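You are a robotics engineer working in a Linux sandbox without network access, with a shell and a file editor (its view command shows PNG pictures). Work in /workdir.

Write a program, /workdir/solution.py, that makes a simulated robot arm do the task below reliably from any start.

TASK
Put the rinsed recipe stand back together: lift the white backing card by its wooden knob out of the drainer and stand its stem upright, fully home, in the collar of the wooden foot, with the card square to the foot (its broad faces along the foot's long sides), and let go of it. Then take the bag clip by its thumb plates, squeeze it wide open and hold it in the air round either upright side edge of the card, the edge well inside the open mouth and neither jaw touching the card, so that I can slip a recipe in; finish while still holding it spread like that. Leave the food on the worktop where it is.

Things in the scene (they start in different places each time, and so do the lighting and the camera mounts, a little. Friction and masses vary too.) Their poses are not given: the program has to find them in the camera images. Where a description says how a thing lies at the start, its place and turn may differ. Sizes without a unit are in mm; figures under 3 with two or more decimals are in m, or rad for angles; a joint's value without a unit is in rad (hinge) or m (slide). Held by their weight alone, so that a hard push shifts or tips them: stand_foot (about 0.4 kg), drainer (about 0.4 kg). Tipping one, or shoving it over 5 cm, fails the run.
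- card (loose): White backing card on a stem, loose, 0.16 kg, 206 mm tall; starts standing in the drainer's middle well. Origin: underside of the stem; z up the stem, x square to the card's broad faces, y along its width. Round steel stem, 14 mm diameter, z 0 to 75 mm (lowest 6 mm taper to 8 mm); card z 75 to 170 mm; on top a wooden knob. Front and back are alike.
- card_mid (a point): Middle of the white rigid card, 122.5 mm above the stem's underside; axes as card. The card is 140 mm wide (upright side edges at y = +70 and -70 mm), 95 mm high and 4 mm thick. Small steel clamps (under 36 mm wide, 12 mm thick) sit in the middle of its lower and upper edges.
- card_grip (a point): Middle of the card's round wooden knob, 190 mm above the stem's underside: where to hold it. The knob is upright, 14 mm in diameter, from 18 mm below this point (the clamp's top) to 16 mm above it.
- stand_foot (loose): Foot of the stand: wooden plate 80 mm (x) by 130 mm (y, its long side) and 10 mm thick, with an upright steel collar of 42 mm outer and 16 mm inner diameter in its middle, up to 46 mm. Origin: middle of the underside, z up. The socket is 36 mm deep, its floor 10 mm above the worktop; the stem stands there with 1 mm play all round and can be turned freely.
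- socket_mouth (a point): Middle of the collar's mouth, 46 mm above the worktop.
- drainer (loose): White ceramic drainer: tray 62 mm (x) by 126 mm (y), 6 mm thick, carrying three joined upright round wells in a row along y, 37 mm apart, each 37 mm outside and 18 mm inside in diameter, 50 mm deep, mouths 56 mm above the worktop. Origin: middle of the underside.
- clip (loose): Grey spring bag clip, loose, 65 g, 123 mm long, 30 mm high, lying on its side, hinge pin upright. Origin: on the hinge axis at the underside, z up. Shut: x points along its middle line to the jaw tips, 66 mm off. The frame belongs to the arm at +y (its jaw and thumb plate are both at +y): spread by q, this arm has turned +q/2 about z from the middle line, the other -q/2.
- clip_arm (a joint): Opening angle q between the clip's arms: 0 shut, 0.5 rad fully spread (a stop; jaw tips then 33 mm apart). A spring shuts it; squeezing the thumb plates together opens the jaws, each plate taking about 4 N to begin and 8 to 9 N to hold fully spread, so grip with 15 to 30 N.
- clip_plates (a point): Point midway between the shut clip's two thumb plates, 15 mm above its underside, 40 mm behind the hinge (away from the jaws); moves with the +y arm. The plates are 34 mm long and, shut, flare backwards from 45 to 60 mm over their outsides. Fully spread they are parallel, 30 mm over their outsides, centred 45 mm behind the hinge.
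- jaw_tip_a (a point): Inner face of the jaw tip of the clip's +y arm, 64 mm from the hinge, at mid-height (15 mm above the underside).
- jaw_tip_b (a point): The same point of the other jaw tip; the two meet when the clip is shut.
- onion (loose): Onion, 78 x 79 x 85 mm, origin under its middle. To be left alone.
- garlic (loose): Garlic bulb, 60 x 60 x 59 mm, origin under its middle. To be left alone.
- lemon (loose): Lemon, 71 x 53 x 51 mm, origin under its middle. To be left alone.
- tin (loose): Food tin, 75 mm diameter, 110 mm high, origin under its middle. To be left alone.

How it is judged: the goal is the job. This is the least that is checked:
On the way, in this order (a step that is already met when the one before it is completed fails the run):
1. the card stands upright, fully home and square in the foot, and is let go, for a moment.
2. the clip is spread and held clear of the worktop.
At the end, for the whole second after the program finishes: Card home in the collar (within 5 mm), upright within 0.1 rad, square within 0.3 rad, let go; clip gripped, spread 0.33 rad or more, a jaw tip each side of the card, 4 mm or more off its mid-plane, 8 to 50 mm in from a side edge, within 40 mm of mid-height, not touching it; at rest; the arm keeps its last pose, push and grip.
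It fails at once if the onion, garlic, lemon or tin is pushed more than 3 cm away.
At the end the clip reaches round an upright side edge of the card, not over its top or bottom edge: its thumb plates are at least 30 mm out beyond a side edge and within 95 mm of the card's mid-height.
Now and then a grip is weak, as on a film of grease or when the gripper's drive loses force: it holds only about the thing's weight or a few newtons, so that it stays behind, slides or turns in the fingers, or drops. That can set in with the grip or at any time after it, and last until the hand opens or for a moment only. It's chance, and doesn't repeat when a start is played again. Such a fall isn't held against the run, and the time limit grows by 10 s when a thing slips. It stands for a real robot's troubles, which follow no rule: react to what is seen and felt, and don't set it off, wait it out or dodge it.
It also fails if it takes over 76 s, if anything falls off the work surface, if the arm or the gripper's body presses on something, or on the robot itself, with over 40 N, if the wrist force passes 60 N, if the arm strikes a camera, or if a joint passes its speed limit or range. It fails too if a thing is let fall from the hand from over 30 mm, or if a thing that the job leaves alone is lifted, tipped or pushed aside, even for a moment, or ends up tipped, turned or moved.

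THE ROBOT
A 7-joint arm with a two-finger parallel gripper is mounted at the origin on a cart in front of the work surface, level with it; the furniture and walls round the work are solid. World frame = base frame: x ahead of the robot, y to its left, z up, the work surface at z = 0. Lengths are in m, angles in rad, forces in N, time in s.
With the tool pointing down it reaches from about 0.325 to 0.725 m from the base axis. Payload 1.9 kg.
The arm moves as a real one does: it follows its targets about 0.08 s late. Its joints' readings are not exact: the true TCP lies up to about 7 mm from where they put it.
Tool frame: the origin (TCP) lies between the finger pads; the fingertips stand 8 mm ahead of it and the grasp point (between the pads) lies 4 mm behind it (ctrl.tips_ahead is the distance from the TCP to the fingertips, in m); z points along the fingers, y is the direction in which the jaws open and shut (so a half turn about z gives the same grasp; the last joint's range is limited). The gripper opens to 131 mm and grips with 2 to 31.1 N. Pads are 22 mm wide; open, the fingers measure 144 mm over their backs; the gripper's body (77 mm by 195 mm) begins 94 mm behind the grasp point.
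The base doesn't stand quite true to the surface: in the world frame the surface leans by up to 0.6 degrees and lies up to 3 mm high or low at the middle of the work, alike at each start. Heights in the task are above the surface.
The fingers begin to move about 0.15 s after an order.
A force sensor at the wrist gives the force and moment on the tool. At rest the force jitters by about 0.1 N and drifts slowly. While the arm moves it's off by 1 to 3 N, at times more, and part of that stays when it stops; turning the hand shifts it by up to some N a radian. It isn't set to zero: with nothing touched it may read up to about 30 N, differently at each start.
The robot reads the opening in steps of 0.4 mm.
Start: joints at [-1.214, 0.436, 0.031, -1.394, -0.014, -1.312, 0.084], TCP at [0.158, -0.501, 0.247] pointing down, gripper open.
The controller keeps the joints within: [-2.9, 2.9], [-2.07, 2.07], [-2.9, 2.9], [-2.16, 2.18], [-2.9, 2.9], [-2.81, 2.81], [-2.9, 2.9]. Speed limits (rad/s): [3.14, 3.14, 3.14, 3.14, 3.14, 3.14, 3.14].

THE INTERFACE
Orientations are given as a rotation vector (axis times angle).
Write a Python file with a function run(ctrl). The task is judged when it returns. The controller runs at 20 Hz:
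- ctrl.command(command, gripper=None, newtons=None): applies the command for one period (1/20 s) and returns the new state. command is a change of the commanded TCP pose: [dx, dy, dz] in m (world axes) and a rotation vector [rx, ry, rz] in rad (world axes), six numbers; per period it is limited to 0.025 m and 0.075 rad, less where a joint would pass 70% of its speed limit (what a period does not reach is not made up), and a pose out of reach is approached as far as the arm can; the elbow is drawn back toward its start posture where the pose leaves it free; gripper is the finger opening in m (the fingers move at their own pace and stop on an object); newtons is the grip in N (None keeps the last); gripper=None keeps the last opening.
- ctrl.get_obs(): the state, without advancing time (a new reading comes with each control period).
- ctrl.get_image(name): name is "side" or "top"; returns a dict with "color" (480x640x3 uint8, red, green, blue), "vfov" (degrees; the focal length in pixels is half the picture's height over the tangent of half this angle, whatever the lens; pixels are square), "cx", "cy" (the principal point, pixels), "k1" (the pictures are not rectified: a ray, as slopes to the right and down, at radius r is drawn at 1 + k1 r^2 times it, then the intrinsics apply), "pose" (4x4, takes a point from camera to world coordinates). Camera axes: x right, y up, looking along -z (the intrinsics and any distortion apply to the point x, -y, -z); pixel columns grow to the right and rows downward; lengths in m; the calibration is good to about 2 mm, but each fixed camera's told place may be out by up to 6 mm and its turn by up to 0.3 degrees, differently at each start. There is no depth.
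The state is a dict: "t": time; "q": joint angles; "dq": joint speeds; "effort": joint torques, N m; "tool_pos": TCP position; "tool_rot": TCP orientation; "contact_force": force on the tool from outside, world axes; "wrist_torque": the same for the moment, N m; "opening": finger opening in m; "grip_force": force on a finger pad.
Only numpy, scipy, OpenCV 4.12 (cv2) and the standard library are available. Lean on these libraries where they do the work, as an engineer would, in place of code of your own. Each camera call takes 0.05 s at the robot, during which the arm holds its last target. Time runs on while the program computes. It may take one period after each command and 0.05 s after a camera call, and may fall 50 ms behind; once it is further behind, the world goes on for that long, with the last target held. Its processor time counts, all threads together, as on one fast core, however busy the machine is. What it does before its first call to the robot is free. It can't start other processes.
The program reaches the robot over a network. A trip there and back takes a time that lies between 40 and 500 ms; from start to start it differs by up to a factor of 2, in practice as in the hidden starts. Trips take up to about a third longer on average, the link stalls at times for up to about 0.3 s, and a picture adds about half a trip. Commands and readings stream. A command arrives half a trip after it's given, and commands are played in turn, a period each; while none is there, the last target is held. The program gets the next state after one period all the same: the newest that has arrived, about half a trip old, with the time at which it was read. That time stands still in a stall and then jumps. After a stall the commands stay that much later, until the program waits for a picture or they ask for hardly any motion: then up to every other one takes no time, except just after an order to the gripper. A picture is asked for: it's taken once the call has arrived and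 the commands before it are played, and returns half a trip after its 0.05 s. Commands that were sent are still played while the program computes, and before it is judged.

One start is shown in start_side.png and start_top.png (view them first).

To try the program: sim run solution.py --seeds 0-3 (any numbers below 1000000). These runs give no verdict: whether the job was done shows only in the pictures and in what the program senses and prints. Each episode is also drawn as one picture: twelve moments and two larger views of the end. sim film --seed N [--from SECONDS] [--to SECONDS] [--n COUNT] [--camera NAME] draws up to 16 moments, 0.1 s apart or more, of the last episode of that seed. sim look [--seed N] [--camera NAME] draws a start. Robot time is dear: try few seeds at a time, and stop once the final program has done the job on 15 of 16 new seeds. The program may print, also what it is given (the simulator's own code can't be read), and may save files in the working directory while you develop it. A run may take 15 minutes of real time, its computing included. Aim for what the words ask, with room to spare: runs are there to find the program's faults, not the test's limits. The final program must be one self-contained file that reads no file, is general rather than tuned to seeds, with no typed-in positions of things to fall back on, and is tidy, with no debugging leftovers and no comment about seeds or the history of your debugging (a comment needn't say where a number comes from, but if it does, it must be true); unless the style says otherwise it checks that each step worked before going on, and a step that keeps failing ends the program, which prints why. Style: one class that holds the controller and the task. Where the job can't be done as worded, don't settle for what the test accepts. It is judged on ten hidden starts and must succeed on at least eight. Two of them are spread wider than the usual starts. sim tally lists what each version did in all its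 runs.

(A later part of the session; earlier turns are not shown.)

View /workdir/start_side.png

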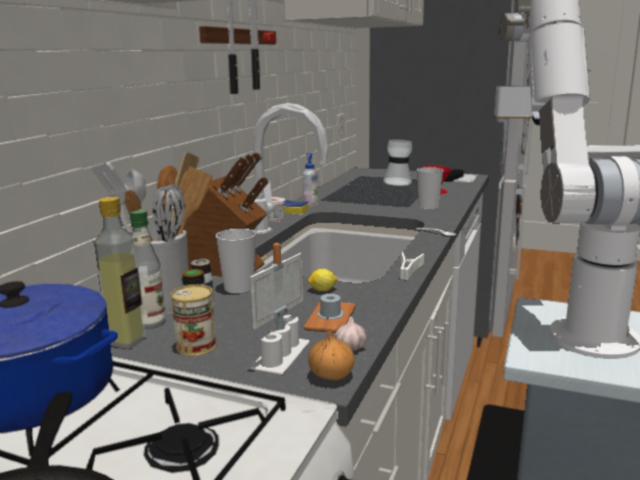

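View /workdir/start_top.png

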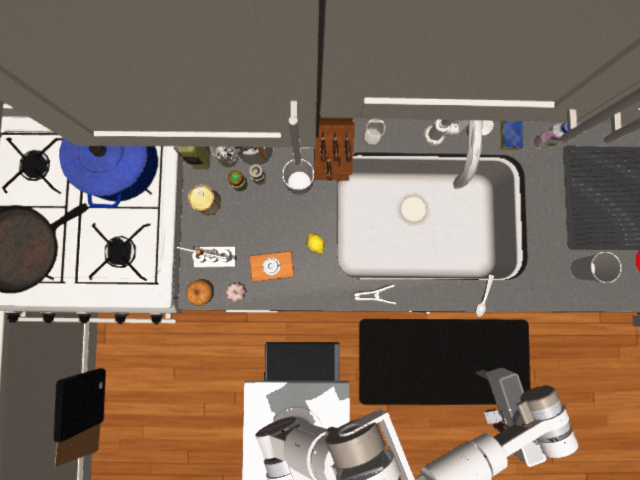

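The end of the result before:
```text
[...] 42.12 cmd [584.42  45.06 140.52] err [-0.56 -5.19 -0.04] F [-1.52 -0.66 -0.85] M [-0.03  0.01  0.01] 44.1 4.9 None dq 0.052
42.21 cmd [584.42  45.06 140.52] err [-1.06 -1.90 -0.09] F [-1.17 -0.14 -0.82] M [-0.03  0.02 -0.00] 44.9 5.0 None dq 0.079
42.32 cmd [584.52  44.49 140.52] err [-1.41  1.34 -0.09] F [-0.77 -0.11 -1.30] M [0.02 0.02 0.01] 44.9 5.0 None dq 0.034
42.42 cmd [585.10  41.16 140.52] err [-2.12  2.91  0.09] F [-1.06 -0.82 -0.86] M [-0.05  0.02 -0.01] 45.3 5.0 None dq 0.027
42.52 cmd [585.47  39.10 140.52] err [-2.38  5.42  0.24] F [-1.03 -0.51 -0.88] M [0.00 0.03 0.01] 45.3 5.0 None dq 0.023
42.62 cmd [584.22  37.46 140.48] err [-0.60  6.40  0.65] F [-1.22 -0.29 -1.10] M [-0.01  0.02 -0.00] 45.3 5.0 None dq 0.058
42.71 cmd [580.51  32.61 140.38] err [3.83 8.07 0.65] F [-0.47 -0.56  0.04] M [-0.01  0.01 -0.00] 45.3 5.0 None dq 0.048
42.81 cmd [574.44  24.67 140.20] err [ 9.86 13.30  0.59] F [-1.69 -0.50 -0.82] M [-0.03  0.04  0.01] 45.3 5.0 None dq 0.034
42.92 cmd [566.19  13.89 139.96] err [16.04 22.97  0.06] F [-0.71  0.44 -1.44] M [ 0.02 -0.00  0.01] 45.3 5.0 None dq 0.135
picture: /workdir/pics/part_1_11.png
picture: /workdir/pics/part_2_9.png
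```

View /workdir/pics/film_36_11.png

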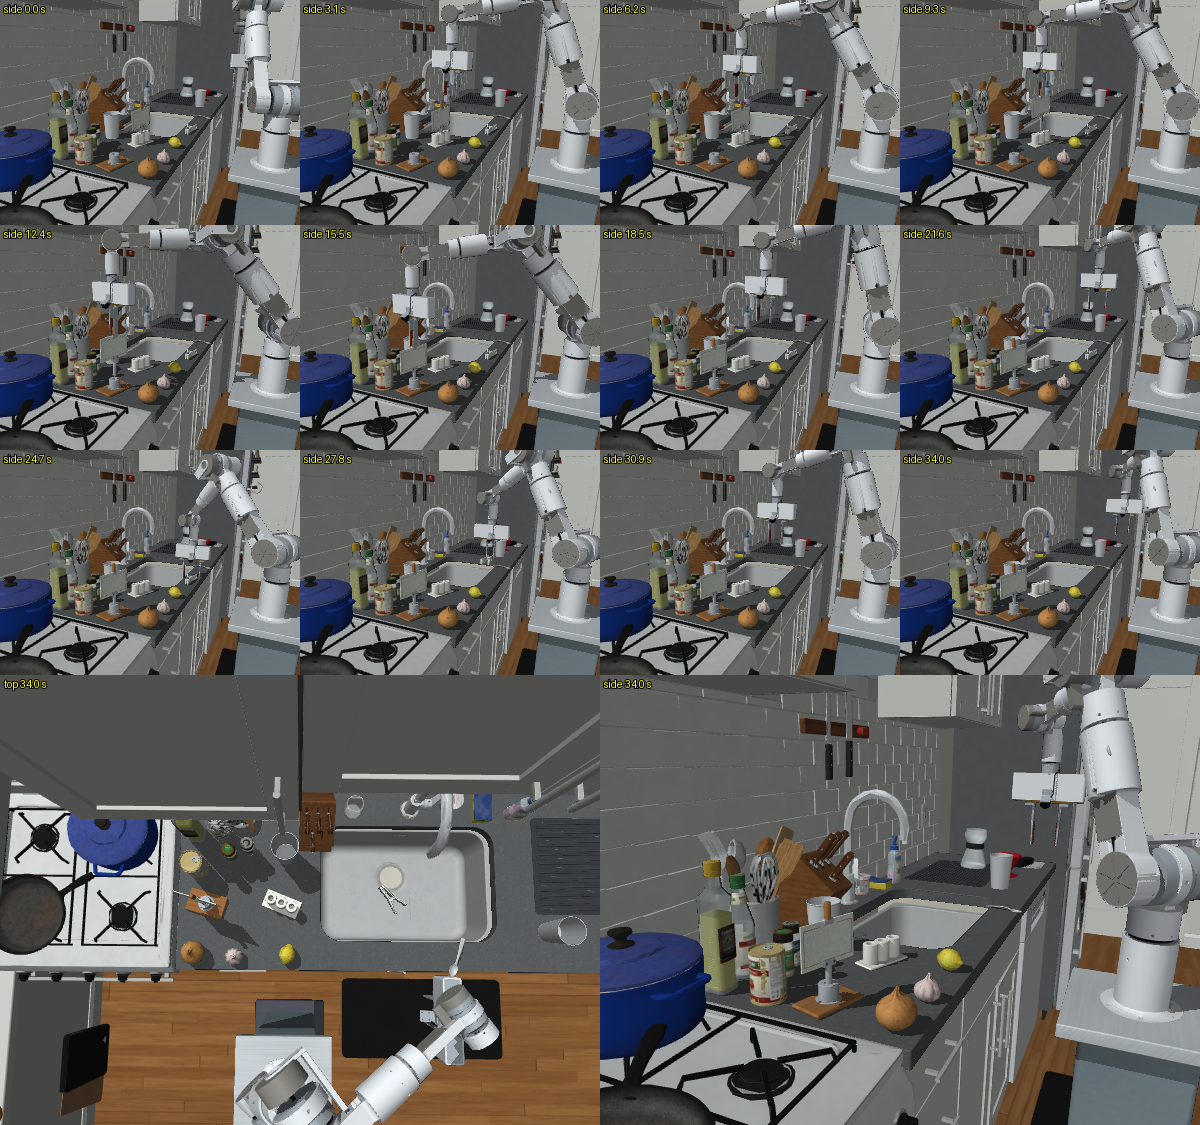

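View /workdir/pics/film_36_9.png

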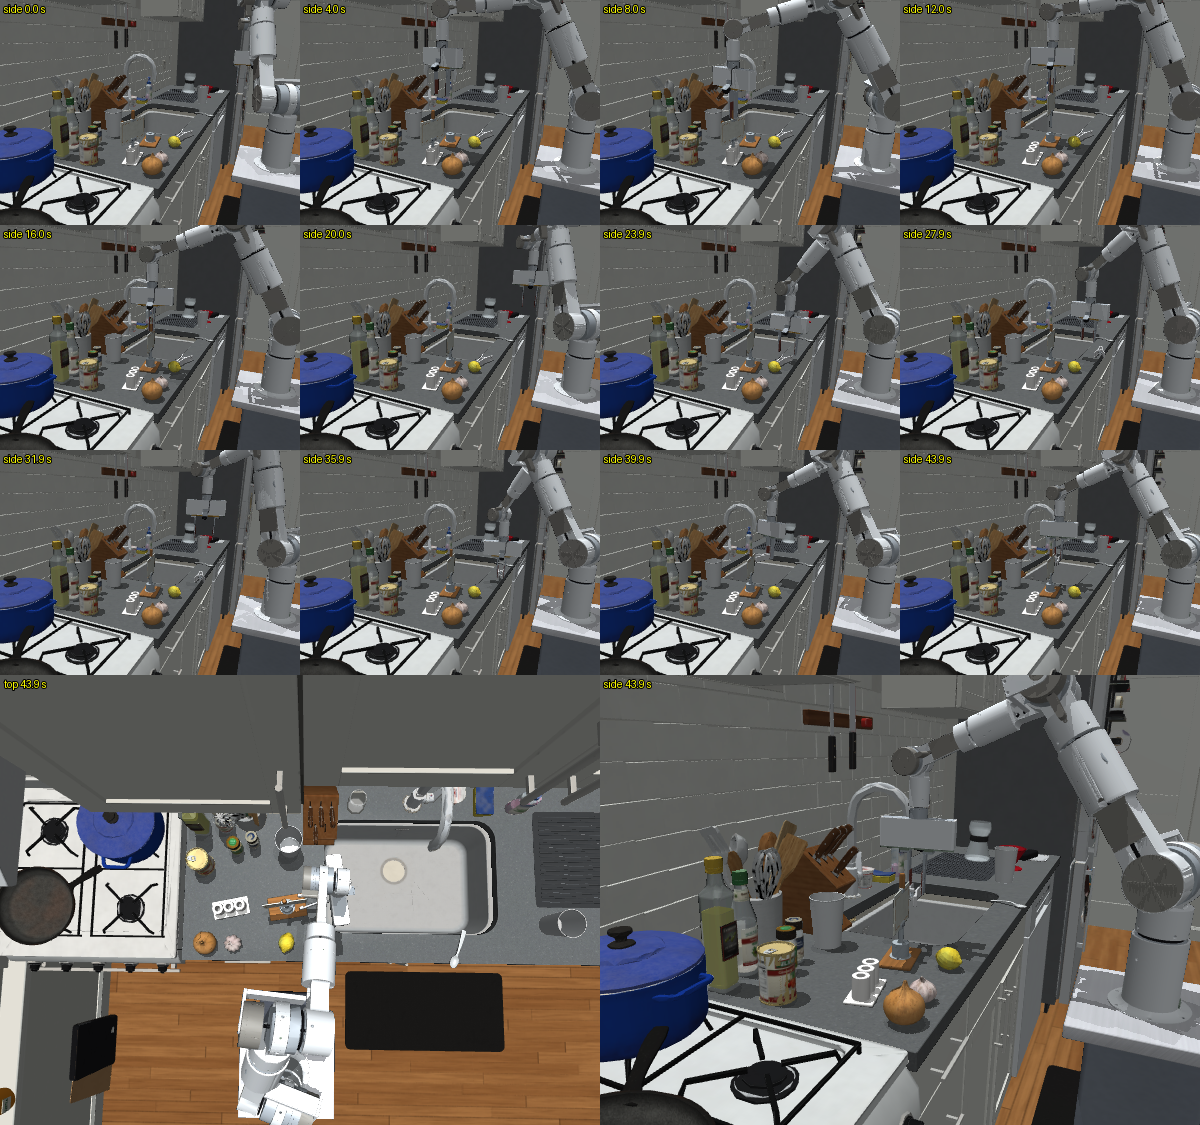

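```bash
cd /workdir; python3 - <<'E'
import re
s=open('solution.py').read()
def rep(a,b):
    global s
    assert s.count(a)==1,(s.count(a),a)
    s=s.replace(a,b)
s=re.sub(r"^ *print\('.*\n","",s,flags=re.M)
rep("    np.set_printoptions(precision=4, suppress=True)\n","")
a=s.index("    def settle"); b=s.index("    def move")
s=s[:a]+'''    def settle(self):
        """Wait for the hand to rest on its target, making up any motion the controller left out."""
        for _ in range(3):
            misses = deque(maxlen=3)
            for _ in range(30):
                self.step()
                misses.append(self.target - self.state["tool_pos"])
                if len(misses) == 3 and np.linalg.norm(misses[-1]) < 0.003 and np.ptp(misses, axis=0).max() < 0.0004:
                    return
            wanted = self.tips
            self.target = self.target - misses[-1]
            self.move(wanted, speed=0.05)
        raise RuntimeError("the arm does not reach its target")

'''+s[b:]
rep('''        """Smooth straight move. Stops and returns False as soon as watch() does."""''','''        """Smooth straight move. Brakes and returns False as soon as watch() does."""''')
rep('''        for part in np.diff(-np.cos(np.linspace(0, np.pi, int(seconds / PERIOD) + 3)) / 2):
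            self.step(part * shift, part * turn)
            if not watch():
                return False
''','''        parts = np.diff(-np.cos(np.linspace(0, np.pi, int(seconds / PERIOD) + 3)) / 2)
        for done, part in enumerate(parts, 1):
            self.step(part * shift, part * turn)
            if not watch():
                braking = np.linspace(part, 0, int(part * distance / PERIOD ** 2 / ACCELERATION) + 2)[1:-1]
                for slower, planned in zip(braking, parts[done:]):
                    self.step(min(slower, planned) * shift, min(slower, planned) * turn)
                return False
''')
rep('''        seconds = max(1.57 * distance / speed, 1.57 * angle / 1.35, np.sqrt(4 * distance), np.sqrt(0.8 * angle))
''','''        seconds = max(np.pi / 2 * max(distance / speed, angle / TURN_RATE),
                      np.pi * np.sqrt(max(distance / ACCELERATION, angle / TURN_ACCELERATION) / 2))
''')
rep("PERIOD = 0.05\n","PERIOD = 0.05\nACCELERATION, TURN_RATE, TURN_ACCELERATION = 1.2, 1.35, 6.0\n")
rep("    pose, match = sweep(plan(top, wooden","    pose, _ = sweep(plan(top, wooden")
rep("return pose if match > 0.5 else None","return pose if match > 0.45 and score > 3.5 else None")
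rep("        miss, score = fit(lambda p: sum(","        miss, _ = fit(lambda p: sum(")
rep("                                        for image, lines in marks)","                                    for image, lines in marks)")
rep("        found, strength = fit(score, (-0.02, 0.7), (0.06, 0.87), (0.015, 0.025))\n        return found\n","        return fit(score, (0, 0.7), (0.075, 0.87), (0.015, 0.025))[0]\n")
a=s.index("    def hold_clip"); b=s.index("    # The task")
s=s[:a]+'''    def carry_clip(self, card, in_hand, before, way_back):
        """Take the lifted clip to the card, noting the way back. False if it slips or droops."""
        skew, droop = self.sight_clip(in_hand, before)
        if droop > MOST_DROOP or not self.holds_clip_spread():
            return False
        for tips, angles, speed in self.route_to_card(card, in_hand * Rotation.from_euler("z", skew)):
            if not self.move(tips, angles, speed, watch=self.holds_clip_spread):
                return False
            way_back.append((tips, angles))
        _, droop = self.sight_clip(in_hand, {"side": before["side"]})
        if droop > MOST_DROOP and self.state["t"] > LAST_RETRY:
            raise RuntimeError("the clip seems to droop, and there is no time to regrip it")
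        return droop <= MOST_DROOP and self.holds_clip_spread()

    def hold_clip(self, card, top, side):
        """One try at taking the clip and holding it spread round the card's edge."""
        clip = find_clip(top)
        if clip is None:
            raise RuntimeError("cannot see the clip lying on the worktop")
        plates = np.r_[clip[:2], 0] - PLATES_BEHIND_HINGE * heading(clip[2])
        if not self.grip_clip(plates, clip[2], card):
            print("The clip did not spread.")
            return False
        in_hand = orientation(self.angles).inv() * Rotation.from_euler("z", clip[2])
        way_back = [(plates + CARD_MID * UP, self.angles)]
        if (self.move(*way_back[0], speed=0.2, watch=self.holds_clip_spread)
                and self.carry_clip(card, in_hand, {"top": top, "side": side}, way_back)):
            return True
        print("The clip is slipping: taking it back.")
        if all(self.move(*leg, speed=0.25, watch=self.holds_clip) for leg in reversed(way_back)):
            self.put_clip_down(plates, clip[2])
        return False

'''+s[b:]
rep('''    def holds_clip_spread(self):''','''    def holds_clip(self):
        return self.state["opening"] > 0.02

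    def holds_clip_spread(self):''')
rep('''self.set_fingers(0.085 if self.state["opening"] > 0.02 else 0.06)''','''self.set_fingers(CLIP_OPENING if self.holds_clip() else KNOB_OPENING)''')
s=s.replace("opening=0.085","opening=CLIP_OPENING").replace("opening=0.06)","opening=KNOB_OPENING)")
rep("CARD_NEWTONS, CLIP_NEWTONS = 15.0, 26.0\n","CARD_NEWTONS, CLIP_NEWTONS = 15.0, 26.0\nKNOB_OPENING, CLIP_OPENING = 0.060, 0.085\n")
rep('''            if depth is None or depth > 0.008:
                return
''','''            if depth is None or depth > 0.008:
                return
            print("The stem landed on the collar: trying beside it.")
''')
open('solution.py','w').write(s)
E
cat solution.py; awk 'length>120' solution.py
```

```bash
cd /workdir; for s in $(seq 24 119); do f=$(sim look --seed $s --camera top | awk '{print $2}'); mv $f looks/top_$s.png; done; cat > dev/t4.py <<'E'
import sys,pickle; sys.path.insert(0,'.')
from solution import *
import solution
np.set_printoptions(precision=3,suppress=True,linewidth=200)
base=pickle.load(open('data/s1.pkl','rb'))[1][0][0]
sc=[]; _fit=solution.fit; _sw=solution.sweep
def f(*a): r=_fit(*a); sc.append(r[1]); return r
def w(*a,**k): r=_sw(*a,**k); sc.append(r[1]); return r
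solution.fit=f; solution.sweep=w
R=[];S=[];T=[]
for s in range(120):
    sh=dict(base,color=cv2.imread(f'looks/top_{s}.png')[...,::-1]); top=make_view(sh,0); sc.clear()
    ft,c,k=find_foot(top),find_clip(top),find_card_in_drainer(top)
    if ft is None or c is None or k is None: print('FAIL',s,ft,c,k,sc); continue
    R.append(np.r_[ft,c,k.tip[:2],wrap(k.tray[2],np.pi),wrap(k.yaw,np.pi)]); S.append(list(sc))
    im=cv2.resize(sh['color'][195:305,160:350,::-1],None,fx=1.25,fy=1.25,interpolation=cv2.INTER_CUBIC)
    for L,p in ((TRAY_OUTLINE,k.tray),(CARD_RIDGE,np.r_[k.knob[:2],k.yaw])):
        u=(project(top,place(L,p)[0])-[160,195]+.5)*1.25-.5
        cv2.polylines(im,list((u*16).astype(np.int32)),False,(255,0,0) if len(L)>2 else (0,0,255),1,cv2.LINE_AA,4)
    if s>=24:T.append(im)
R=np.array(R);S=np.array(S);print(R.min(0),R.max(0),S.min(0),S.argmin(0),sep='\n')
cv2.imwrite('z1.png',np.vstack([np.hstack(T[i:i+8]) for i in range(0,len(T)//8*8,8)]))
E
python3 dev/t4.py
```

View /workdir/z1.png

```text
"""Stand the backing card in its foot, then hold the spread bag clip round the card's edge.

Everything is placed in a scene frame: the top camera's idea of the world, with the worktop at
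z = 0. The side camera and the hand are both registered to that frame from pictures.
"""
from collections import deque
from types import SimpleNamespace

import cv2
import numpy as np
from scipy.optimize import minimize
from scipy.spatial.transform import Rotation

cv2.setNumThreads(1)

PERIOD = 0.05
ACCELERATION, TURN_RATE, TURN_ACCELERATION = 1.2, 1.35, 6.0
UP = np.array([0.0, 0.0, 1.0])

# Card heights count from the stem's underside, the others from the worktop.
KNOB_BOTTOM, KNOB_TOP, KNOB_RADIUS = 0.172, 0.206, 0.007
CARD_MID, CARD_TOP, CARD_HALF_WIDTH = 0.1225, 0.170, 0.070
WELL_FLOOR, WELL_MOUTH, WELL_PITCH = 0.006, 0.056, 0.037
SOCKET_FLOOR, SOCKET_MOUTH = 0.010, 0.046
CLIP_HEIGHT, PLATES_BEHIND_HINGE = 0.030, 0.040
JAW_REACH = 0.108           # from the pads' middle to the spread clip's jaw tips

KNOB_HOLD = 0.176           # fingertips above the stem's underside
CLIP_HOLD = 0.006           # fingertips above the clip's underside
BITE = 0.029                # jaw tips in from the card's edge
CARD_NEWTONS, CLIP_NEWTONS = 15.0, 26.0
KNOB_OPENING, CLIP_OPENING = 0.060, 0.085
TRAVEL_Z = 0.26             # fingertip height that clears the standing card
PARK = np.array([0.27, -0.40, TRAVEL_Z])    # the arm hides nothing from the cameras here
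HAND_X_LIMIT = 0.59         # beyond this the gripper's body nears the furniture along the wall
SIGHTING_BIAS = 0.0025      # the fingers' middle lies this far along tool y from where it is sighted
STEM_LEVER = 0.42           # wrist moment per newton of sideways force on the held stem
ARM_REACH = 0.69
MOST_DROOP = 0.16           # of the held clip's jaws, in radians
LAST_RETRY = 56.0           # later than this there is no time to regrip the clip
ATTEMPTS = 3

CELL = 0.003
REACH = np.stack(np.meshgrid(np.arange(0.26, 0.82, CELL), np.arange(-0.65, 0.55, CELL)), -1)


def outline(corners):
    """Closed polygon as an array of lines."""
    corners = np.asarray(corners, float)
    return np.stack([corners, np.roll(corners, -1, 0)], 1)


def rectangle(half_x, half_y, z):
    return outline([(half_x, -half_y, z), (half_x, half_y, z), (-half_x, half_y, z), (-half_x, -half_y, z)])


def mirrored(lines, z):
    """Lines (x0, y0, x1, y1) at height z, with their mirror images in the x axis."""
    return np.array([[(x0, s * y0, z), (x1, s * y1, z)] for s in (1, -1) for x0, y0, x1, y1 in lines])


# What the cameras see of each thing, in its own frame. Outlines run anticlockwise as seen.
FOOT_OUTLINE = rectangle(0.040, 0.065, 0.009)
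TRAY_OUTLINE = rectangle(0.031, 0.063, 0.005)
CARD_RIDGE = mirrored([(0, 0.020, 0, CARD_HALF_WIDTH)], CARD_TOP)
CLIP_RIDGES = mirrored([(0.008, 0.0105, 0.066, 0.0065), (-0.004, 0.0125, -0.056, 0.028),
                        (0, 0, 0, 0.008)], CLIP_HEIGHT)
# The spread clip's jaws, from the middle of the thumb plates: top faces, lower edges and ends.
JAW_RIDGES = mirrored([(0.050, 0.0122, JAW_REACH, 0.0226)], CLIP_HEIGHT / 2)
JAW_EDGES = np.concatenate([mirrored([(0.050, 0.0122, JAW_REACH, 0.0226)], -CLIP_HEIGHT / 2),
                            [[(JAW_REACH, y, -0.012), (JAW_REACH, y, 0.012)] for y in (-0.025, -0.016, 0.016, 0.025)]])
# In the frame of the fingertips: one end of the gripper body's top, and that side's pad.
BODY_END = np.array([[(0.022, -0.045, -0.198), (0.022, -0.090, -0.198)],
                     [(0.016, -0.0975, -0.198), (-0.016, -0.0975, -0.198)],
                     [(-0.022, -0.090, -0.198), (-0.022, -0.045, -0.198)]])
PAD_OUTLINE = outline([(0.011, 0, -0.063), (-0.011, 0, -0.063), (-0.011, 0, 0), (0.011, 0, 0)])


def wrap(angle, turn=2 * np.pi):
    return (angle + turn / 2) % turn - turn / 2


def heading(yaw):
    return np.array([np.cos(yaw), np.sin(yaw), 0.0])


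def orientation(angles):
    """Hand orientation: pointing down, turned by (yaw, pitch about the closing direction, roll)."""
    return Rotation.from_euler("ZYX", np.add(angles, (0, 0, np.pi)))


def nearest(yaw, wanted, turn=np.pi):
    """The equivalent of yaw that lies nearest to the wanted one."""
    return wanted + wrap(yaw - wanted, turn)


def bearing(point):
    return np.arctan2(point[1], point[0])


def place(lines, poses):
    """Copies of the lines at each planar pose (x, y, yaw)."""
    x, y, yaw = np.atleast_2d(poses).T[:, :, None, None]
    c, s = np.cos(yaw), np.sin(yaw)
    return np.stack([x + c * lines[..., 0] - s * lines[..., 1],
                     y + s * lines[..., 0] + c * lines[..., 1], 0 * x + lines[..., 2]], -1)


def make_view(shot, shift):
    """Camera model, and the picture as one channel per material."""
    r, g, b = cv2.split(shot["color"].astype(np.float32))
    pose = np.asarray(shot["pose"])
    return SimpleNamespace(
        focal=0.5 * len(r) / np.tan(np.radians(shot["vfov"]) / 2),
        centre=np.array([shot["cx"], shot["cy"]]), k1=shot["k1"],
        axes=pose[:3, :3] * [1, -1, -1], eye=pose[:3, 3] + shift,
        grey=(r + g + b) / 3,
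        white=np.minimum(np.minimum(r, g), b),
        wood=np.maximum(np.minimum(r - b, 2 * (r - g)), 0),
        maroon=np.maximum(r - g - 1.6 * np.maximum(g - b, 0), 0))


def project(view, points):
    local = (points - view.eye) @ view.axes
    ray = local[..., :2] / local[..., 2:]
    return view.centre + view.focal * ray * (1 + view.k1 * (ray ** 2).sum(-1, keepdims=True))


def sample(image, pixels):
    grid = pixels.reshape(len(pixels), -1, 2).astype(np.float32)
    return cv2.remap(image, grid, None, cv2.INTER_LINEAR).reshape(pixels.shape[:-1])


def plan(view, image, z, grid=REACH):
    """The image resampled on a horizontal plane."""
    return sample(image, project(view, np.dstack([grid, np.full(grid.shape[:2], z)])))


def across(view, image, lines, offsets, count=14):
    """Image values along each set of lines, at the given pixel offsets to their left."""
    ends = project(view, lines)
    start, span = ends[..., :1, :], ends[..., 1:, :] - ends[..., :1, :]
    left = span[..., ::-1] * [1, -1] / (np.linalg.norm(span, axis=-1, keepdims=True) + 1e-9)
    along = start + span * ((np.arange(count) + 0.5) / count)[:, None]
    return [sample(image, along + offset * left) for offset in offsets]


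def contrast(difference):
    """Mean contrast per set of lines, compressed so that no single strong edge dominates."""
    return (np.sign(difference) * (np.sqrt(np.abs(difference) + 4) - 2)).mean((1, 2))


def edge_score(view, image, lines):
    inside, outside = across(view, image, lines, (0.9, -0.9))
    return contrast(inside - outside)


def ridge_score(view, lines):
    left, middle, right = across(view, view.white, lines, (1.7, 0, -1.7))
    return (contrast(middle - left) + contrast(middle - right)) / 2


def fit(score, guess, reach, steps):
    """Maximise a vectorised score: a grid round the guess, then a local polish."""
    guess, steps = np.asarray(guess, float), np.asarray(steps, float)
    axes = [np.arange(-n, n + 1) for n in np.round(np.asarray(reach) / steps)]
    grid = np.stack(np.meshgrid(*axes, indexing="ij"), -1).reshape(-1, len(guess))
    best = grid[np.argmax(score(guess + grid * steps))]
    simplex = best + 0.5 * np.vstack([np.zeros(len(guess)), np.eye(len(guess))])
    result = minimize(lambda x: -score((guess + x * steps)[None])[0], best, method="Nelder-Mead",
                      options=dict(initial_simplex=simplex, xatol=0.04, fatol=1.0, maxfev=120))
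    return guess + result.x * steps, -result.fun


def sweep(picture, lines, yaws, filled=False):
    """Best planar pose of a drawn shape in a plan of the reach, and its correlation."""
    half = int(np.linalg.norm(lines[..., :2], axis=-1).max() / CELL) + 4
    picture = picture + np.indices(picture.shape).sum(0).astype(np.float32) % 2 * 0.02
    best = None, -1.0
    for yaw in yaws:
        drawn = np.round((place(lines, (0, 0, yaw))[0, ..., :2] / CELL + half) * 16).astype(np.int32)
        stencil = np.zeros((2 * half + 1, 2 * half + 1), np.uint8)
        if filled:
            cv2.fillPoly(stencil, [drawn[:, 0].copy()], 255, cv2.LINE_AA, 4)
        else:
            cv2.polylines(stencil, list(drawn), False, 255, 1, cv2.LINE_AA, 4)
        match = cv2.matchTemplate(picture, stencil.astype(np.float32), cv2.TM_CCOEFF_NORMED)
        _, value, _, (col, row) = cv2.minMaxLoc(match)
        if value > best[1]:
            best = np.r_[REACH[row + half, col + half], yaw], value
    return best


def knob_outline(view, middle):
    """Silhouette of the upright knob."""
    sideways = np.cross(middle - view.eye, UP)
    sideways *= KNOB_RADIUS / np.linalg.norm(sideways)
    half = UP * (KNOB_TOP - KNOB_BOTTOM) / 2
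    return outline(middle + np.array([sideways - half, sideways + half, half - sideways, -half - sideways]))


def find_foot(top):
    wooden = np.minimum(top.wood / (top.grey + 10), 0.5)
    pose, _ = sweep(plan(top, wooden, SOCKET_FLOOR), FOOT_OUTLINE, np.arange(-1.57, 1.57, 0.17), filled=True)
    pose, score = fit(lambda p: edge_score(top, top.wood, place(FOOT_OUTLINE, p)),
                      pose, (0.008, 0.008, 0.12), (0.002, 0.002, 0.03))
    return pose if score > 3.5 else None


def find_clip(top):
    thin = cv2.morphologyEx(np.log(top.white + 20), cv2.MORPH_TOPHAT, np.ones((5, 5), np.uint8))
    pose, match = sweep(plan(top, thin, CLIP_HEIGHT), CLIP_RIDGES, np.arange(-np.pi, np.pi, 0.13))
    pose, score = fit(lambda p: ridge_score(top, place(CLIP_RIDGES, p)),
                      pose, (0.006, 0.006, 0.08), (0.002, 0.002, 0.04))
    return pose if match > 0.45 and score > 3.5 else None


def find_card_in_drainer(top):
    """The card's stem tip, knob and yaw, or None if it does not stand in a well."""
    z = WELL_FLOOR + KNOB_TOP - 0.003
    wood = plan(top, top.wood, z)
    ring = cv2.circle(np.zeros((15, 15), np.uint8), (7, 7), 6, 1)
    spots = cv2.GaussianBlur(wood, (0, 0), 1.3) - cv2.dilate(wood, ring)
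    _, strength, _, (col, row) = cv2.minMaxLoc(spots)
    knob = REACH[row, col]
    window = np.stack(np.meshgrid(*[np.linspace(-0.014, 0.014, 29)] * 2), -1)
    for _ in range(2):
        weight = plan(top, top.wood, z, knob + window)
        weight = np.maximum(weight - 0.4 * weight.max(), 0) + 1e-6
        knob = np.average(knob + window, axis=(0, 1), weights=np.dstack([weight, weight]))
    tray, tray_score = fit(lambda p: edge_score(top, top.white, place(TRAY_OUTLINE, p)),
                           np.r_[knob, 0], (0.024, 0.024, 1.57), (0.003, 0.003, 0.08))
    ridge, ridge_strength = fit(lambda p: ridge_score(top, place(CARD_RIDGE + WELL_FLOOR * UP, p)),
                                np.r_[knob, 0], (0.004, 0.004, 1.57), (0.002, 0.002, 0.025))
    if strength < 15 or tray_score < 3.5 or ridge_strength < 2.5:
        return None
    wells = tray[:2] + np.outer((-1, 0, 1), WELL_PITCH * heading(tray[2] + np.pi / 2)[:2])
    well = wells[np.argmin(np.linalg.norm(wells - knob, axis=1))]
    if np.linalg.norm(well - knob) > 0.022:
        return None
    return SimpleNamespace(tip=np.r_[well, WELL_FLOOR], yaw=ridge[2], in_foot=False, tray=tray,
                           knob=np.r_[knob, WELL_FLOOR + (KNOB_BOTTOM + KNOB_TOP) / 2])


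def find_card_in_foot(top, side, foot):
    """As find_card_in_drainer; the knob's height is measured with the side camera."""
    ridge, strength = fit(lambda p: ridge_score(top, place(CARD_RIDGE + SOCKET_FLOOR * UP, p)),
                          foot, (0.014, 0.014, 1.57), (0.002, 0.002, 0.04))
    knob = np.r_[ridge[:2], SOCKET_FLOOR + (KNOB_BOTTOM + KNOB_TOP) / 2]
    lines, plane = knob_outline(side, knob), side.axes[:, :2].T
    miss, score = fit(lambda p: edge_score(side, side.wood, lines + (p @ plane)[:, None, None]),
                      (0, 0), (0.01, 0.04), (0.002, 0.002))
    if strength < 3:
        return None
    return SimpleNamespace(tip=np.r_[foot[:2], SOCKET_FLOOR], yaw=ridge[2], in_foot=True, knob=knob,
                           rise=-miss[1] if score > 2 else 0.0)


def held_clip_score(view, before, middle, rotations):
    """How well jaws with each orientation about the plates' middle explain what is new in the view."""
    ridges, edges = (middle + np.einsum("kij,sej->ksei", rotations.as_matrix(), lines)
                     for lines in (JAW_RIDGES, JAW_EDGES))
    change = view.grey - before.grey
    crest, step = [], []
    for image in (view.grey, change):
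        left, centre, right = across(view, image, ridges, (1.7, 0, -1.7))
        crest.append(np.maximum(centre - (left + right) / 2, 0))
        step.append(np.abs(np.subtract(*across(view, image, edges, (1, -1)))))
    step = np.minimum(*step)
    return contrast(np.minimum(*crest)) + contrast(step[:, :2]) + contrast(step[:, 2:])


class RecipeStand:
    """Holds the controller and carries out the task. Hand positions are of the fingertips."""

    def __init__(self, ctrl):
        self.ctrl = ctrl
        self.state = ctrl.get_obs()
        self.loads = deque(maxlen=6)    # latest wrist readings: force, then moment
        self.target = np.array(self.state["tool_pos"])
        self.angles = wrap(Rotation.from_rotvec(self.state["tool_rot"]).as_euler("ZYX") - (0, 0, np.pi))
        self.offset = np.zeros(3)       # scene position minus commanded position
        self.side_shift = np.zeros(3)   # correction to the side camera's told place
        self.foot = None

    # Motion

    @property
    def tips(self):
        return self.target + self.offset + orientation(self.angles).apply(self.ctrl.tips_ahead * UP)

    def step(self, shift=np.zeros(3), turn=np.zeros(3), opening=None, newtons=None):
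        rotation = orientation(self.angles + turn) * orientation(self.angles).inv()
        self.state = self.ctrl.command(np.r_[shift, rotation.as_rotvec()], opening, newtons)
        self.target, self.angles = self.target + shift, self.angles + turn
        self.loads.append(np.r_[self.state["contact_force"], self.state["wrist_torque"]])

    def hold(self, seconds):
        for _ in range(round(seconds / PERIOD)):
            self.step()

    def settle(self):
        """Wait for the hand to rest on its target, making up any motion the controller left out."""
        for _ in range(3):
            misses = deque(maxlen=3)
            for _ in range(30):
                self.step()
                misses.append(self.target - self.state["tool_pos"])
                if len(misses) == 3 and np.linalg.norm(misses[-1]) < 0.003 and np.ptp(misses, axis=0).max() < 0.0004:
                    return
            wanted = self.tips
            self.target = self.target - misses[-1]
            self.move(wanted, speed=0.05)
        raise RuntimeError("the arm does not reach its target")

    def move(self, tips, angles=None, speed=0.3, watch=lambda: True):
        """Smooth straight move. Brakes and returns False as soon as watch() does."""
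        angles = self.angles if angles is None else np.asarray(angles)
< truncated lines 319-357 >
...lf.step()
            if self.state["t"] > last:
                readings.append(self.state["opening"])
            done = abs(self.state["opening"] - opening) < 0.002 or self.state["t"] - ordered > 0.7
            if done and len(readings) == 4 and np.ptp(readings) < 0.0005:
                return

    def holds_knob(self):
        return 0.010 < self.state["opening"] < 0.018

    def holds_knob_firmly(self):
        return self.holds_knob() and self.state["grip_force"] > 0.7 * CARD_NEWTONS

    def holds_clip(self):
        return self.state["opening"] > 0.02

    def holds_clip_spread(self):
        return 0.026 < self.state["opening"] < 0.034 and self.state["grip_force"] > 0.6 * CLIP_NEWTONS

    # Looking

    def look(self, *cameras):
        self.hold(0.2)
        shots = [self.ctrl.get_image(name) for name in cameras]
        self.step()
        return [make_view(shot, self.side_shift * (name == "side")) for name, shot in zip(cameras, shots)]

    def survey(self):
        """Find the foot and the card, and register the side camera to the top one."""
        top, side = self.look("top", "side")
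        self.foot, card = find_foot(top), find_card_in_drainer(top)
        if self.foot is None or card is None:
            raise RuntimeError("cannot see the foot, or the card in the drainer")
        plane = side.axes[:, :2].T
        marks = [(side.wood, knob_outline(side, card.knob)), (side.wood, place(FOOT_OUTLINE, self.foot)[0]),
                 (side.white, place(TRAY_OUTLINE, card.tray)[0])]
        miss, _ = fit(lambda p: sum(edge_score(side, image, lines + (p @ plane)[:, None, None])
                                    for image, lines in marks), (0, 0), (0.026, 0.026), (0.002, 0.002))
        self.side_shift = -miss @ plane
        return card, top, side

    def calibrate_hand(self, xy):
        """Find where the hand really is from its body (top camera) and a pad (side camera)."""
        self.step(opening=KNOB_OPENING)
        for yaw in (-1.92, -2.2, -1.6):
            self.travel(xy, yaw)
            self.settle()
            top, side = self.look("top", "side")
            body, pad = (self.tips + lines @ orientation(self.angles).as_matrix().T for lines in
                         (BODY_END, PAD_OUTLINE - [0, self.state["opening"] / 2, 0]))
            level, plane = np.eye(3)[:2], side.axes[:, :2].T
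            on_top, body_score = fit(lambda p: edge_score(top, top.white, body + (p @ level)[:, None, None]),
                                     (0, 0), (0.022, 0.022), (0.002, 0.002))
            on_side, pad_score = fit(lambda p: edge_score(side, side.maroon, pad + (p @ plane)[:, None, None]),
                                     (0, 0), (0.026, 0.026), (0.002, 0.002))
            rows, seen = [], []
            for view, lines, miss in ((top, body, on_top @ level), (side, pad, on_side @ plane)):
                ray = lines.mean((0, 1)) - view.eye
                rows.append(np.eye(3) - np.outer(ray, ray) / (ray @ ray))
                seen.append(rows[-1] @ miss)
            error, residual = np.linalg.lstsq(np.vstack(rows), np.concatenate(seen), rcond=None)[:2]
            if body_score > 3 and pad_score > 1 and np.sqrt(residual[0]) < 0.004:
                self.offset = self.offset + error + orientation(self.angles).apply([0, SIGHTING_BIAS, 0])
                return
        raise RuntimeError("the cameras do not agree on where the hand is")

    # The card

    def grip_card(self, card):
        """Grip the knob with the pads parallel to the card, and bring the card upright."""
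        yaw = nearest(card.yaw + np.pi / 2, bearing(card.tip) - 0.85)
        lean = (card.knob - card.tip) @ heading(yaw) / (card.knob - card.tip)[2]
        grasp = card.tip - orientation((yaw, lean, 0)).apply(KNOB_HOLD * UP)
        self.step(opening=KNOB_OPENING)
        self.move(np.r_[grasp[:2], TRAVEL_Z - 0.015], (yaw, lean, 0), speed=0.4)
        if not self.lower(grasp[2], speed=0.1):
            return False
        self.set_fingers(0.0, CARD_NEWTONS)
        return self.holds_knob_firmly() and self.move(card.tip + (KNOB_HOLD + 0.003) * UP, (yaw, 0, 0))

    def knob_has_slid(self):
        """True if wood shows below the fingertips, where the clamp and the card should be."""
        side, = self.look("side")
        below = self.tips - np.outer(np.linspace(0.010, 0.013, 4), UP)
        pixels = project(side, below[None])
        return sample(side.wood, pixels).mean() > 0.3 * sample(side.grey, pixels).mean()

    def lift_card(self, card, z):
        """Lift the card to z, checking the grip while its stem is still in the hole."""
        foothold = card.tip[2] + KNOB_HOLD
        if (self.move(np.r_[self.tips[:2], foothold + 0.022], watch=self.holds_knob_firmly)
                and not self.knob_has_slid() and self.holds_knob_firmly()):
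            return self.move(np.r_[self.tips[:2], z], speed=0.2, watch=self.holds_knob)
        print("The knob is slipping: setting the card back.")
        self.lower(foothold, speed=0.025, limit=3.0)
        return False

    def feel_down(self, mouth_z, base):
        """Lower the stem, giving way sideways, until it stops. Returns its depth below the mouth."""
        socket = SOCKET_MOUTH - SOCKET_FLOOR
        depths = deque(maxlen=14)
        while self.holds_knob():
            load = self.loads[-1] - base
            ordered = mouth_z - self.tips[2]
            lead = self.state["tool_pos"][2] - self.target[2]
            depths.append(ordered - lead)
            if len(depths) == depths.maxlen and depths[-1] - depths[0] < 0.0015 and load[2] > 1.2:
                return depths[-1]
            if ordered > socket + 0.010:
                break
            careful = -0.004 < ordered < 0.007 or ordered > socket - 0.005
            speed, most_lead = (0.010, 0.003) if careful else (0.030, 0.009)
            if load[2] > 6:
                speed = -0.003
            elif load[2] > 2.5 or lead > most_lead:
                speed = 0.0
            sideways = np.array([-load[4], load[3]]) / STEM_LEVER * (ordered > -0.004)
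            push = np.linalg.norm(sideways)
            give = sideways / (push + 1e-9) * np.clip(0.004 * (push - 0.1), 0, 0.003)
            self.step(np.r_[give, -speed] * PERIOD)
        return None

    def insert_stem(self):
        """Put the stem into the socket, trying round about if it lands on the collar."""
        mouth_z = SOCKET_MOUTH + KNOB_HOLD
        self.settle()
        self.hold(0.15)
        base = np.mean(self.loads, 0)
        tries = [(0, 0), (0.006, 0), (0.006, 180), (0.006, 60), (0.006, 240), (0.006, 120), (0.006, 300),
                 (0.012, 0), (0.012, 180)]
        for distance, degrees in tries:
            aside = distance * heading(self.angles[0] + np.radians(degrees))
            self.move(np.r_[self.foot[:2], self.tips[2]] + aside)
            depth = self.feel_down(mouth_z, base)
            if depth is None or depth > 0.008:
                return
            print("The stem landed on the collar: trying beside it.")
            mouth_z -= min(depth, 0)
            self.move(np.r_[self.tips[:2], mouth_z + 0.005])
        raise RuntimeError("the stem does not find the socket")

    def stand_card(self, card):
        """One try at taking the card from where it stands to the foot."""
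        carry_z = WELL_MOUTH + 0.025 + KNOB_HOLD
        if self.grip_card(card) and self.lift_card(card, carry_z):
            square = nearest(self.foot[2] + np.pi / 2, self.angles[0]), 0, 0
            if self.move(np.r_[self.foot[:2], carry_z], square, speed=0.25, watch=self.holds_knob):
                self.insert_stem()

    def is_home(self, card):
        return (card.in_foot and abs(card.rise) < 0.006
                and abs(wrap(card.yaw - self.foot[2], np.pi)) < 0.12)

    # The clip

    def grip_clip(self, plates, jaws, card):
        """Come down on the thumb plates and squeeze them."""
        yaw = nearest(jaws, bearing(plates) - 0.6)
        card_line = card.tip + np.outer(np.linspace(-1, 1, 15), CARD_HALF_WIDTH * heading(card.yaw + np.pi / 2))
        x, y, _ = orientation((yaw, 0, 0)).inv().apply(card_line - plates).T
        if np.any((x > -0.060) & (x < 0.028) & (np.abs(y) < 0.105)):
            raise RuntimeError("the clip lies too near the card for the hand to reach it")
        self.step(opening=CLIP_OPENING)
        self.travel(plates, yaw)
        self.move(plates + (CLIP_HEIGHT + 0.012) * UP)
        if not self.lower(CLIP_HOLD, speed=0.045):
            return False
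        self.set_fingers(0.0, CLIP_NEWTONS)
        return self.holds_clip_spread()

    def sight_clip(self, in_hand, before):
        """How far the held clip is skewed and how far its jaws droop, from views with it absent."""
        hand = orientation(self.angles)
        middle = self.tips - hand.apply((CLIP_HEIGHT / 2 - CLIP_HOLD) * UP)
        pairs = list(zip(self.look(*before), before.values()))

        def score(p):
            rotations = hand * in_hand * Rotation.from_euler("ZY", p)
            return sum(held_clip_score(view, empty, middle, rotations) for view, empty in pairs)
        return fit(score, (0, 0.7), (0.075, 0.87), (0.015, 0.025))[0]

    def route_to_card(self, card, in_hand):
        """Legs (fingertips, angles, speed) that bring the open jaws round one edge of the card."""
        middle = card.tip + (card.knob - card.tip) * CARD_MID / (card.knob - card.tip)[2]
        reach, run_in = CARD_HALF_WIDTH - BITE + JAW_REACH, BITE + 0.025
        along = heading(nearest(card.yaw + np.pi / 2, bearing(middle - self.tips)))
        cramped = (middle - reach * along)[0] > max(HAND_X_LIMIT + 0.02, middle[0])
        other_edge = cramped and np.linalg.norm((middle + (reach + run_in) * along)[:2]) < ARM_REACH
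        along = -along if other_edge else along
        plates = middle - reach * along
        jaws = bearing((orientation(self.angles) * in_hand).apply([1, 0, 0]))
        yaw = wrap(self.angles[0] + bearing(along) - jaws)
        lean_back = np.clip((plates[0] - HAND_X_LIMIT) / 0.1, 0, 0.2)
        angles = yaw, 0, -np.sign(yaw) * lean_back
        goal = plates + orientation(angles).apply((CLIP_HEIGHT / 2 - CLIP_HOLD) * UP) + 0.004 * UP
        ready = goal - run_in * along
        if other_edge:
            legs = [(np.r_[self.tips[:2], TRAVEL_Z], self.angles), (np.r_[ready[:2], TRAVEL_Z], angles)]
        else:
            legs = [(self.tips - max((self.tips - ready) @ along, 0) * along, self.angles)]
        return [(*leg, 0.25) for leg in legs + [(ready, angles)]] + [(goal, angles, 0.08)]

    def put_clip_down(self, plates, jaws):
        """Lay the clip where it was, on an arc that levels it if its jaws droop."""
        def fingertips(droop):
            ahead = JAW_REACH * (1 - np.cos(droop)) + CLIP_HEIGHT / 2 * np.sin(droop)
            above = JAW_REACH * np.sin(droop) + CLIP_HEIGHT / 2 * (np.cos(droop) - 1)
            return plates + ahead * heading(jaws) + (CLIP_HOLD + above) * UP
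        self.step(newtons=12.0)
        self.move(fingertips(1.4), speed=0.25)
        for droop in 0.7 + 0.7 * np.cos(np.linspace(0, np.pi, 36)):
            self.step(fingertips(droop) - self.tips)
        self.hold(0.2)

    def carry_clip(self, card, in_hand, before, way_back):
        """Take the lifted clip to the card, noting the way back. False if it slips or droops."""
        skew, droop = self.sight_clip(in_hand, before)
        if droop > MOST_DROOP or not self.holds_clip_spread():
            return False
        for tips, angles, speed in self.route_to_card(card, in_hand * Rotation.from_euler("z", skew)):
            if not self.move(tips, angles, speed, watch=self.holds_clip_spread):
                return False
            way_back.append((tips, angles))
        _, droop = self.sight_clip(in_hand, {"side": before["side"]})
        if droop > MOST_DROOP and self.state["t"] > LAST_RETRY:
            raise RuntimeError("the clip seems to droop, and there is no time to regrip it")
        return droop <= MOST_DROOP and self.holds_clip_spread()

    def hold_clip(self, card, top, side):
        """One try at taking the clip and holding it spread round the card's edge."""
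        clip = find_clip(top)
        if clip is None:
            raise RuntimeError("cannot see the clip lying on the worktop")
        plates = np.r_[clip[:2], 0] - PLATES_BEHIND_HINGE * heading(clip[2])
        if not self.grip_clip(plates, clip[2], card):
            print("The clip did not spread.")
            return False
        in_hand = orientation(self.angles).inv() * Rotation.from_euler("z", clip[2])
        way_back = [(plates + CARD_MID * UP, self.angles)]
        if (self.move(*way_back[0], speed=0.2, watch=self.holds_clip_spread)
                and self.carry_clip(card, in_hand, {"top": top, "side": side}, way_back)):
            return True
        print("The clip is slipping: taking it back.")
        if all(self.move(*leg, speed=0.25, watch=self.holds_clip) for leg in reversed(way_back)):
            self.put_clip_down(plates, clip[2])
        return False

    # The task

    def let_go_and_look(self):
        """Open the hand, get out of the cameras' way, and find the foot and the card again."""
        self.set_fingers(CLIP_OPENING if self.holds_clip() else KNOB_OPENING)
        self.travel(PARK, np.clip(self.angles[0], -np.pi / 2, 0))
        top, side = self.look("top", "side")
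        self.foot, _ = fit(lambda p: edge_score(top, top.wood, place(FOOT_OUTLINE, p)),
                           self.foot, (0.02, 0.02, 0.2), (0.002, 0.002, 0.04))
        card = find_card_in_foot(top, side, self.foot) or find_card_in_drainer(top)
        if card is None:
            raise RuntimeError("the card stands neither in the foot nor in the drainer")
        return card, top, side

    def run(self):
        card, top, side = self.survey()
        self.calibrate_hand((card.tip[:2] + self.foot[:2]) / 2)
        card_tries = clip_tries = 0
        while True:
            if not self.is_home(card):
                card_tries += 1
                if card_tries > ATTEMPTS:
                    raise RuntimeError("the card will not stand home and square in the foot")
                print(f"{self.state['t']:.1f} s: standing the card in the foot, try {card_tries}.")
                self.stand_card(card)
            else:
                clip_tries += 1
                if clip_tries > ATTEMPTS:
                    raise RuntimeError("the clip will not stay spread and level in the hand")
                print(f"{self.state['t']:.1f} s: card is home; taking the clip, try {clip_tries}.")
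                if self.hold_clip(card, top, side):
                    print(f"{self.state['t']:.1f} s: holding the clip spread round the card's edge.")
                    return
            card, top, side = self.let_go_and_look()


def run(ctrl):
    try:
        RecipeStand(ctrl).run()
    except RuntimeError as reason:
        print(f"Stopped: {reason}.")
```

```text
[ 0.464 -0.054 -0.319  0.364 -0.352  1.11   0.473 -0.052 -0.441 -0.755]
[ 0.624  0.285  0.274  0.432 -0.109  2.016  0.631  0.303  0.41   0.751]
[0.704 5.946 0.609 4.882 3.964 3.246]
[  0  76  26  90  64 113]
```

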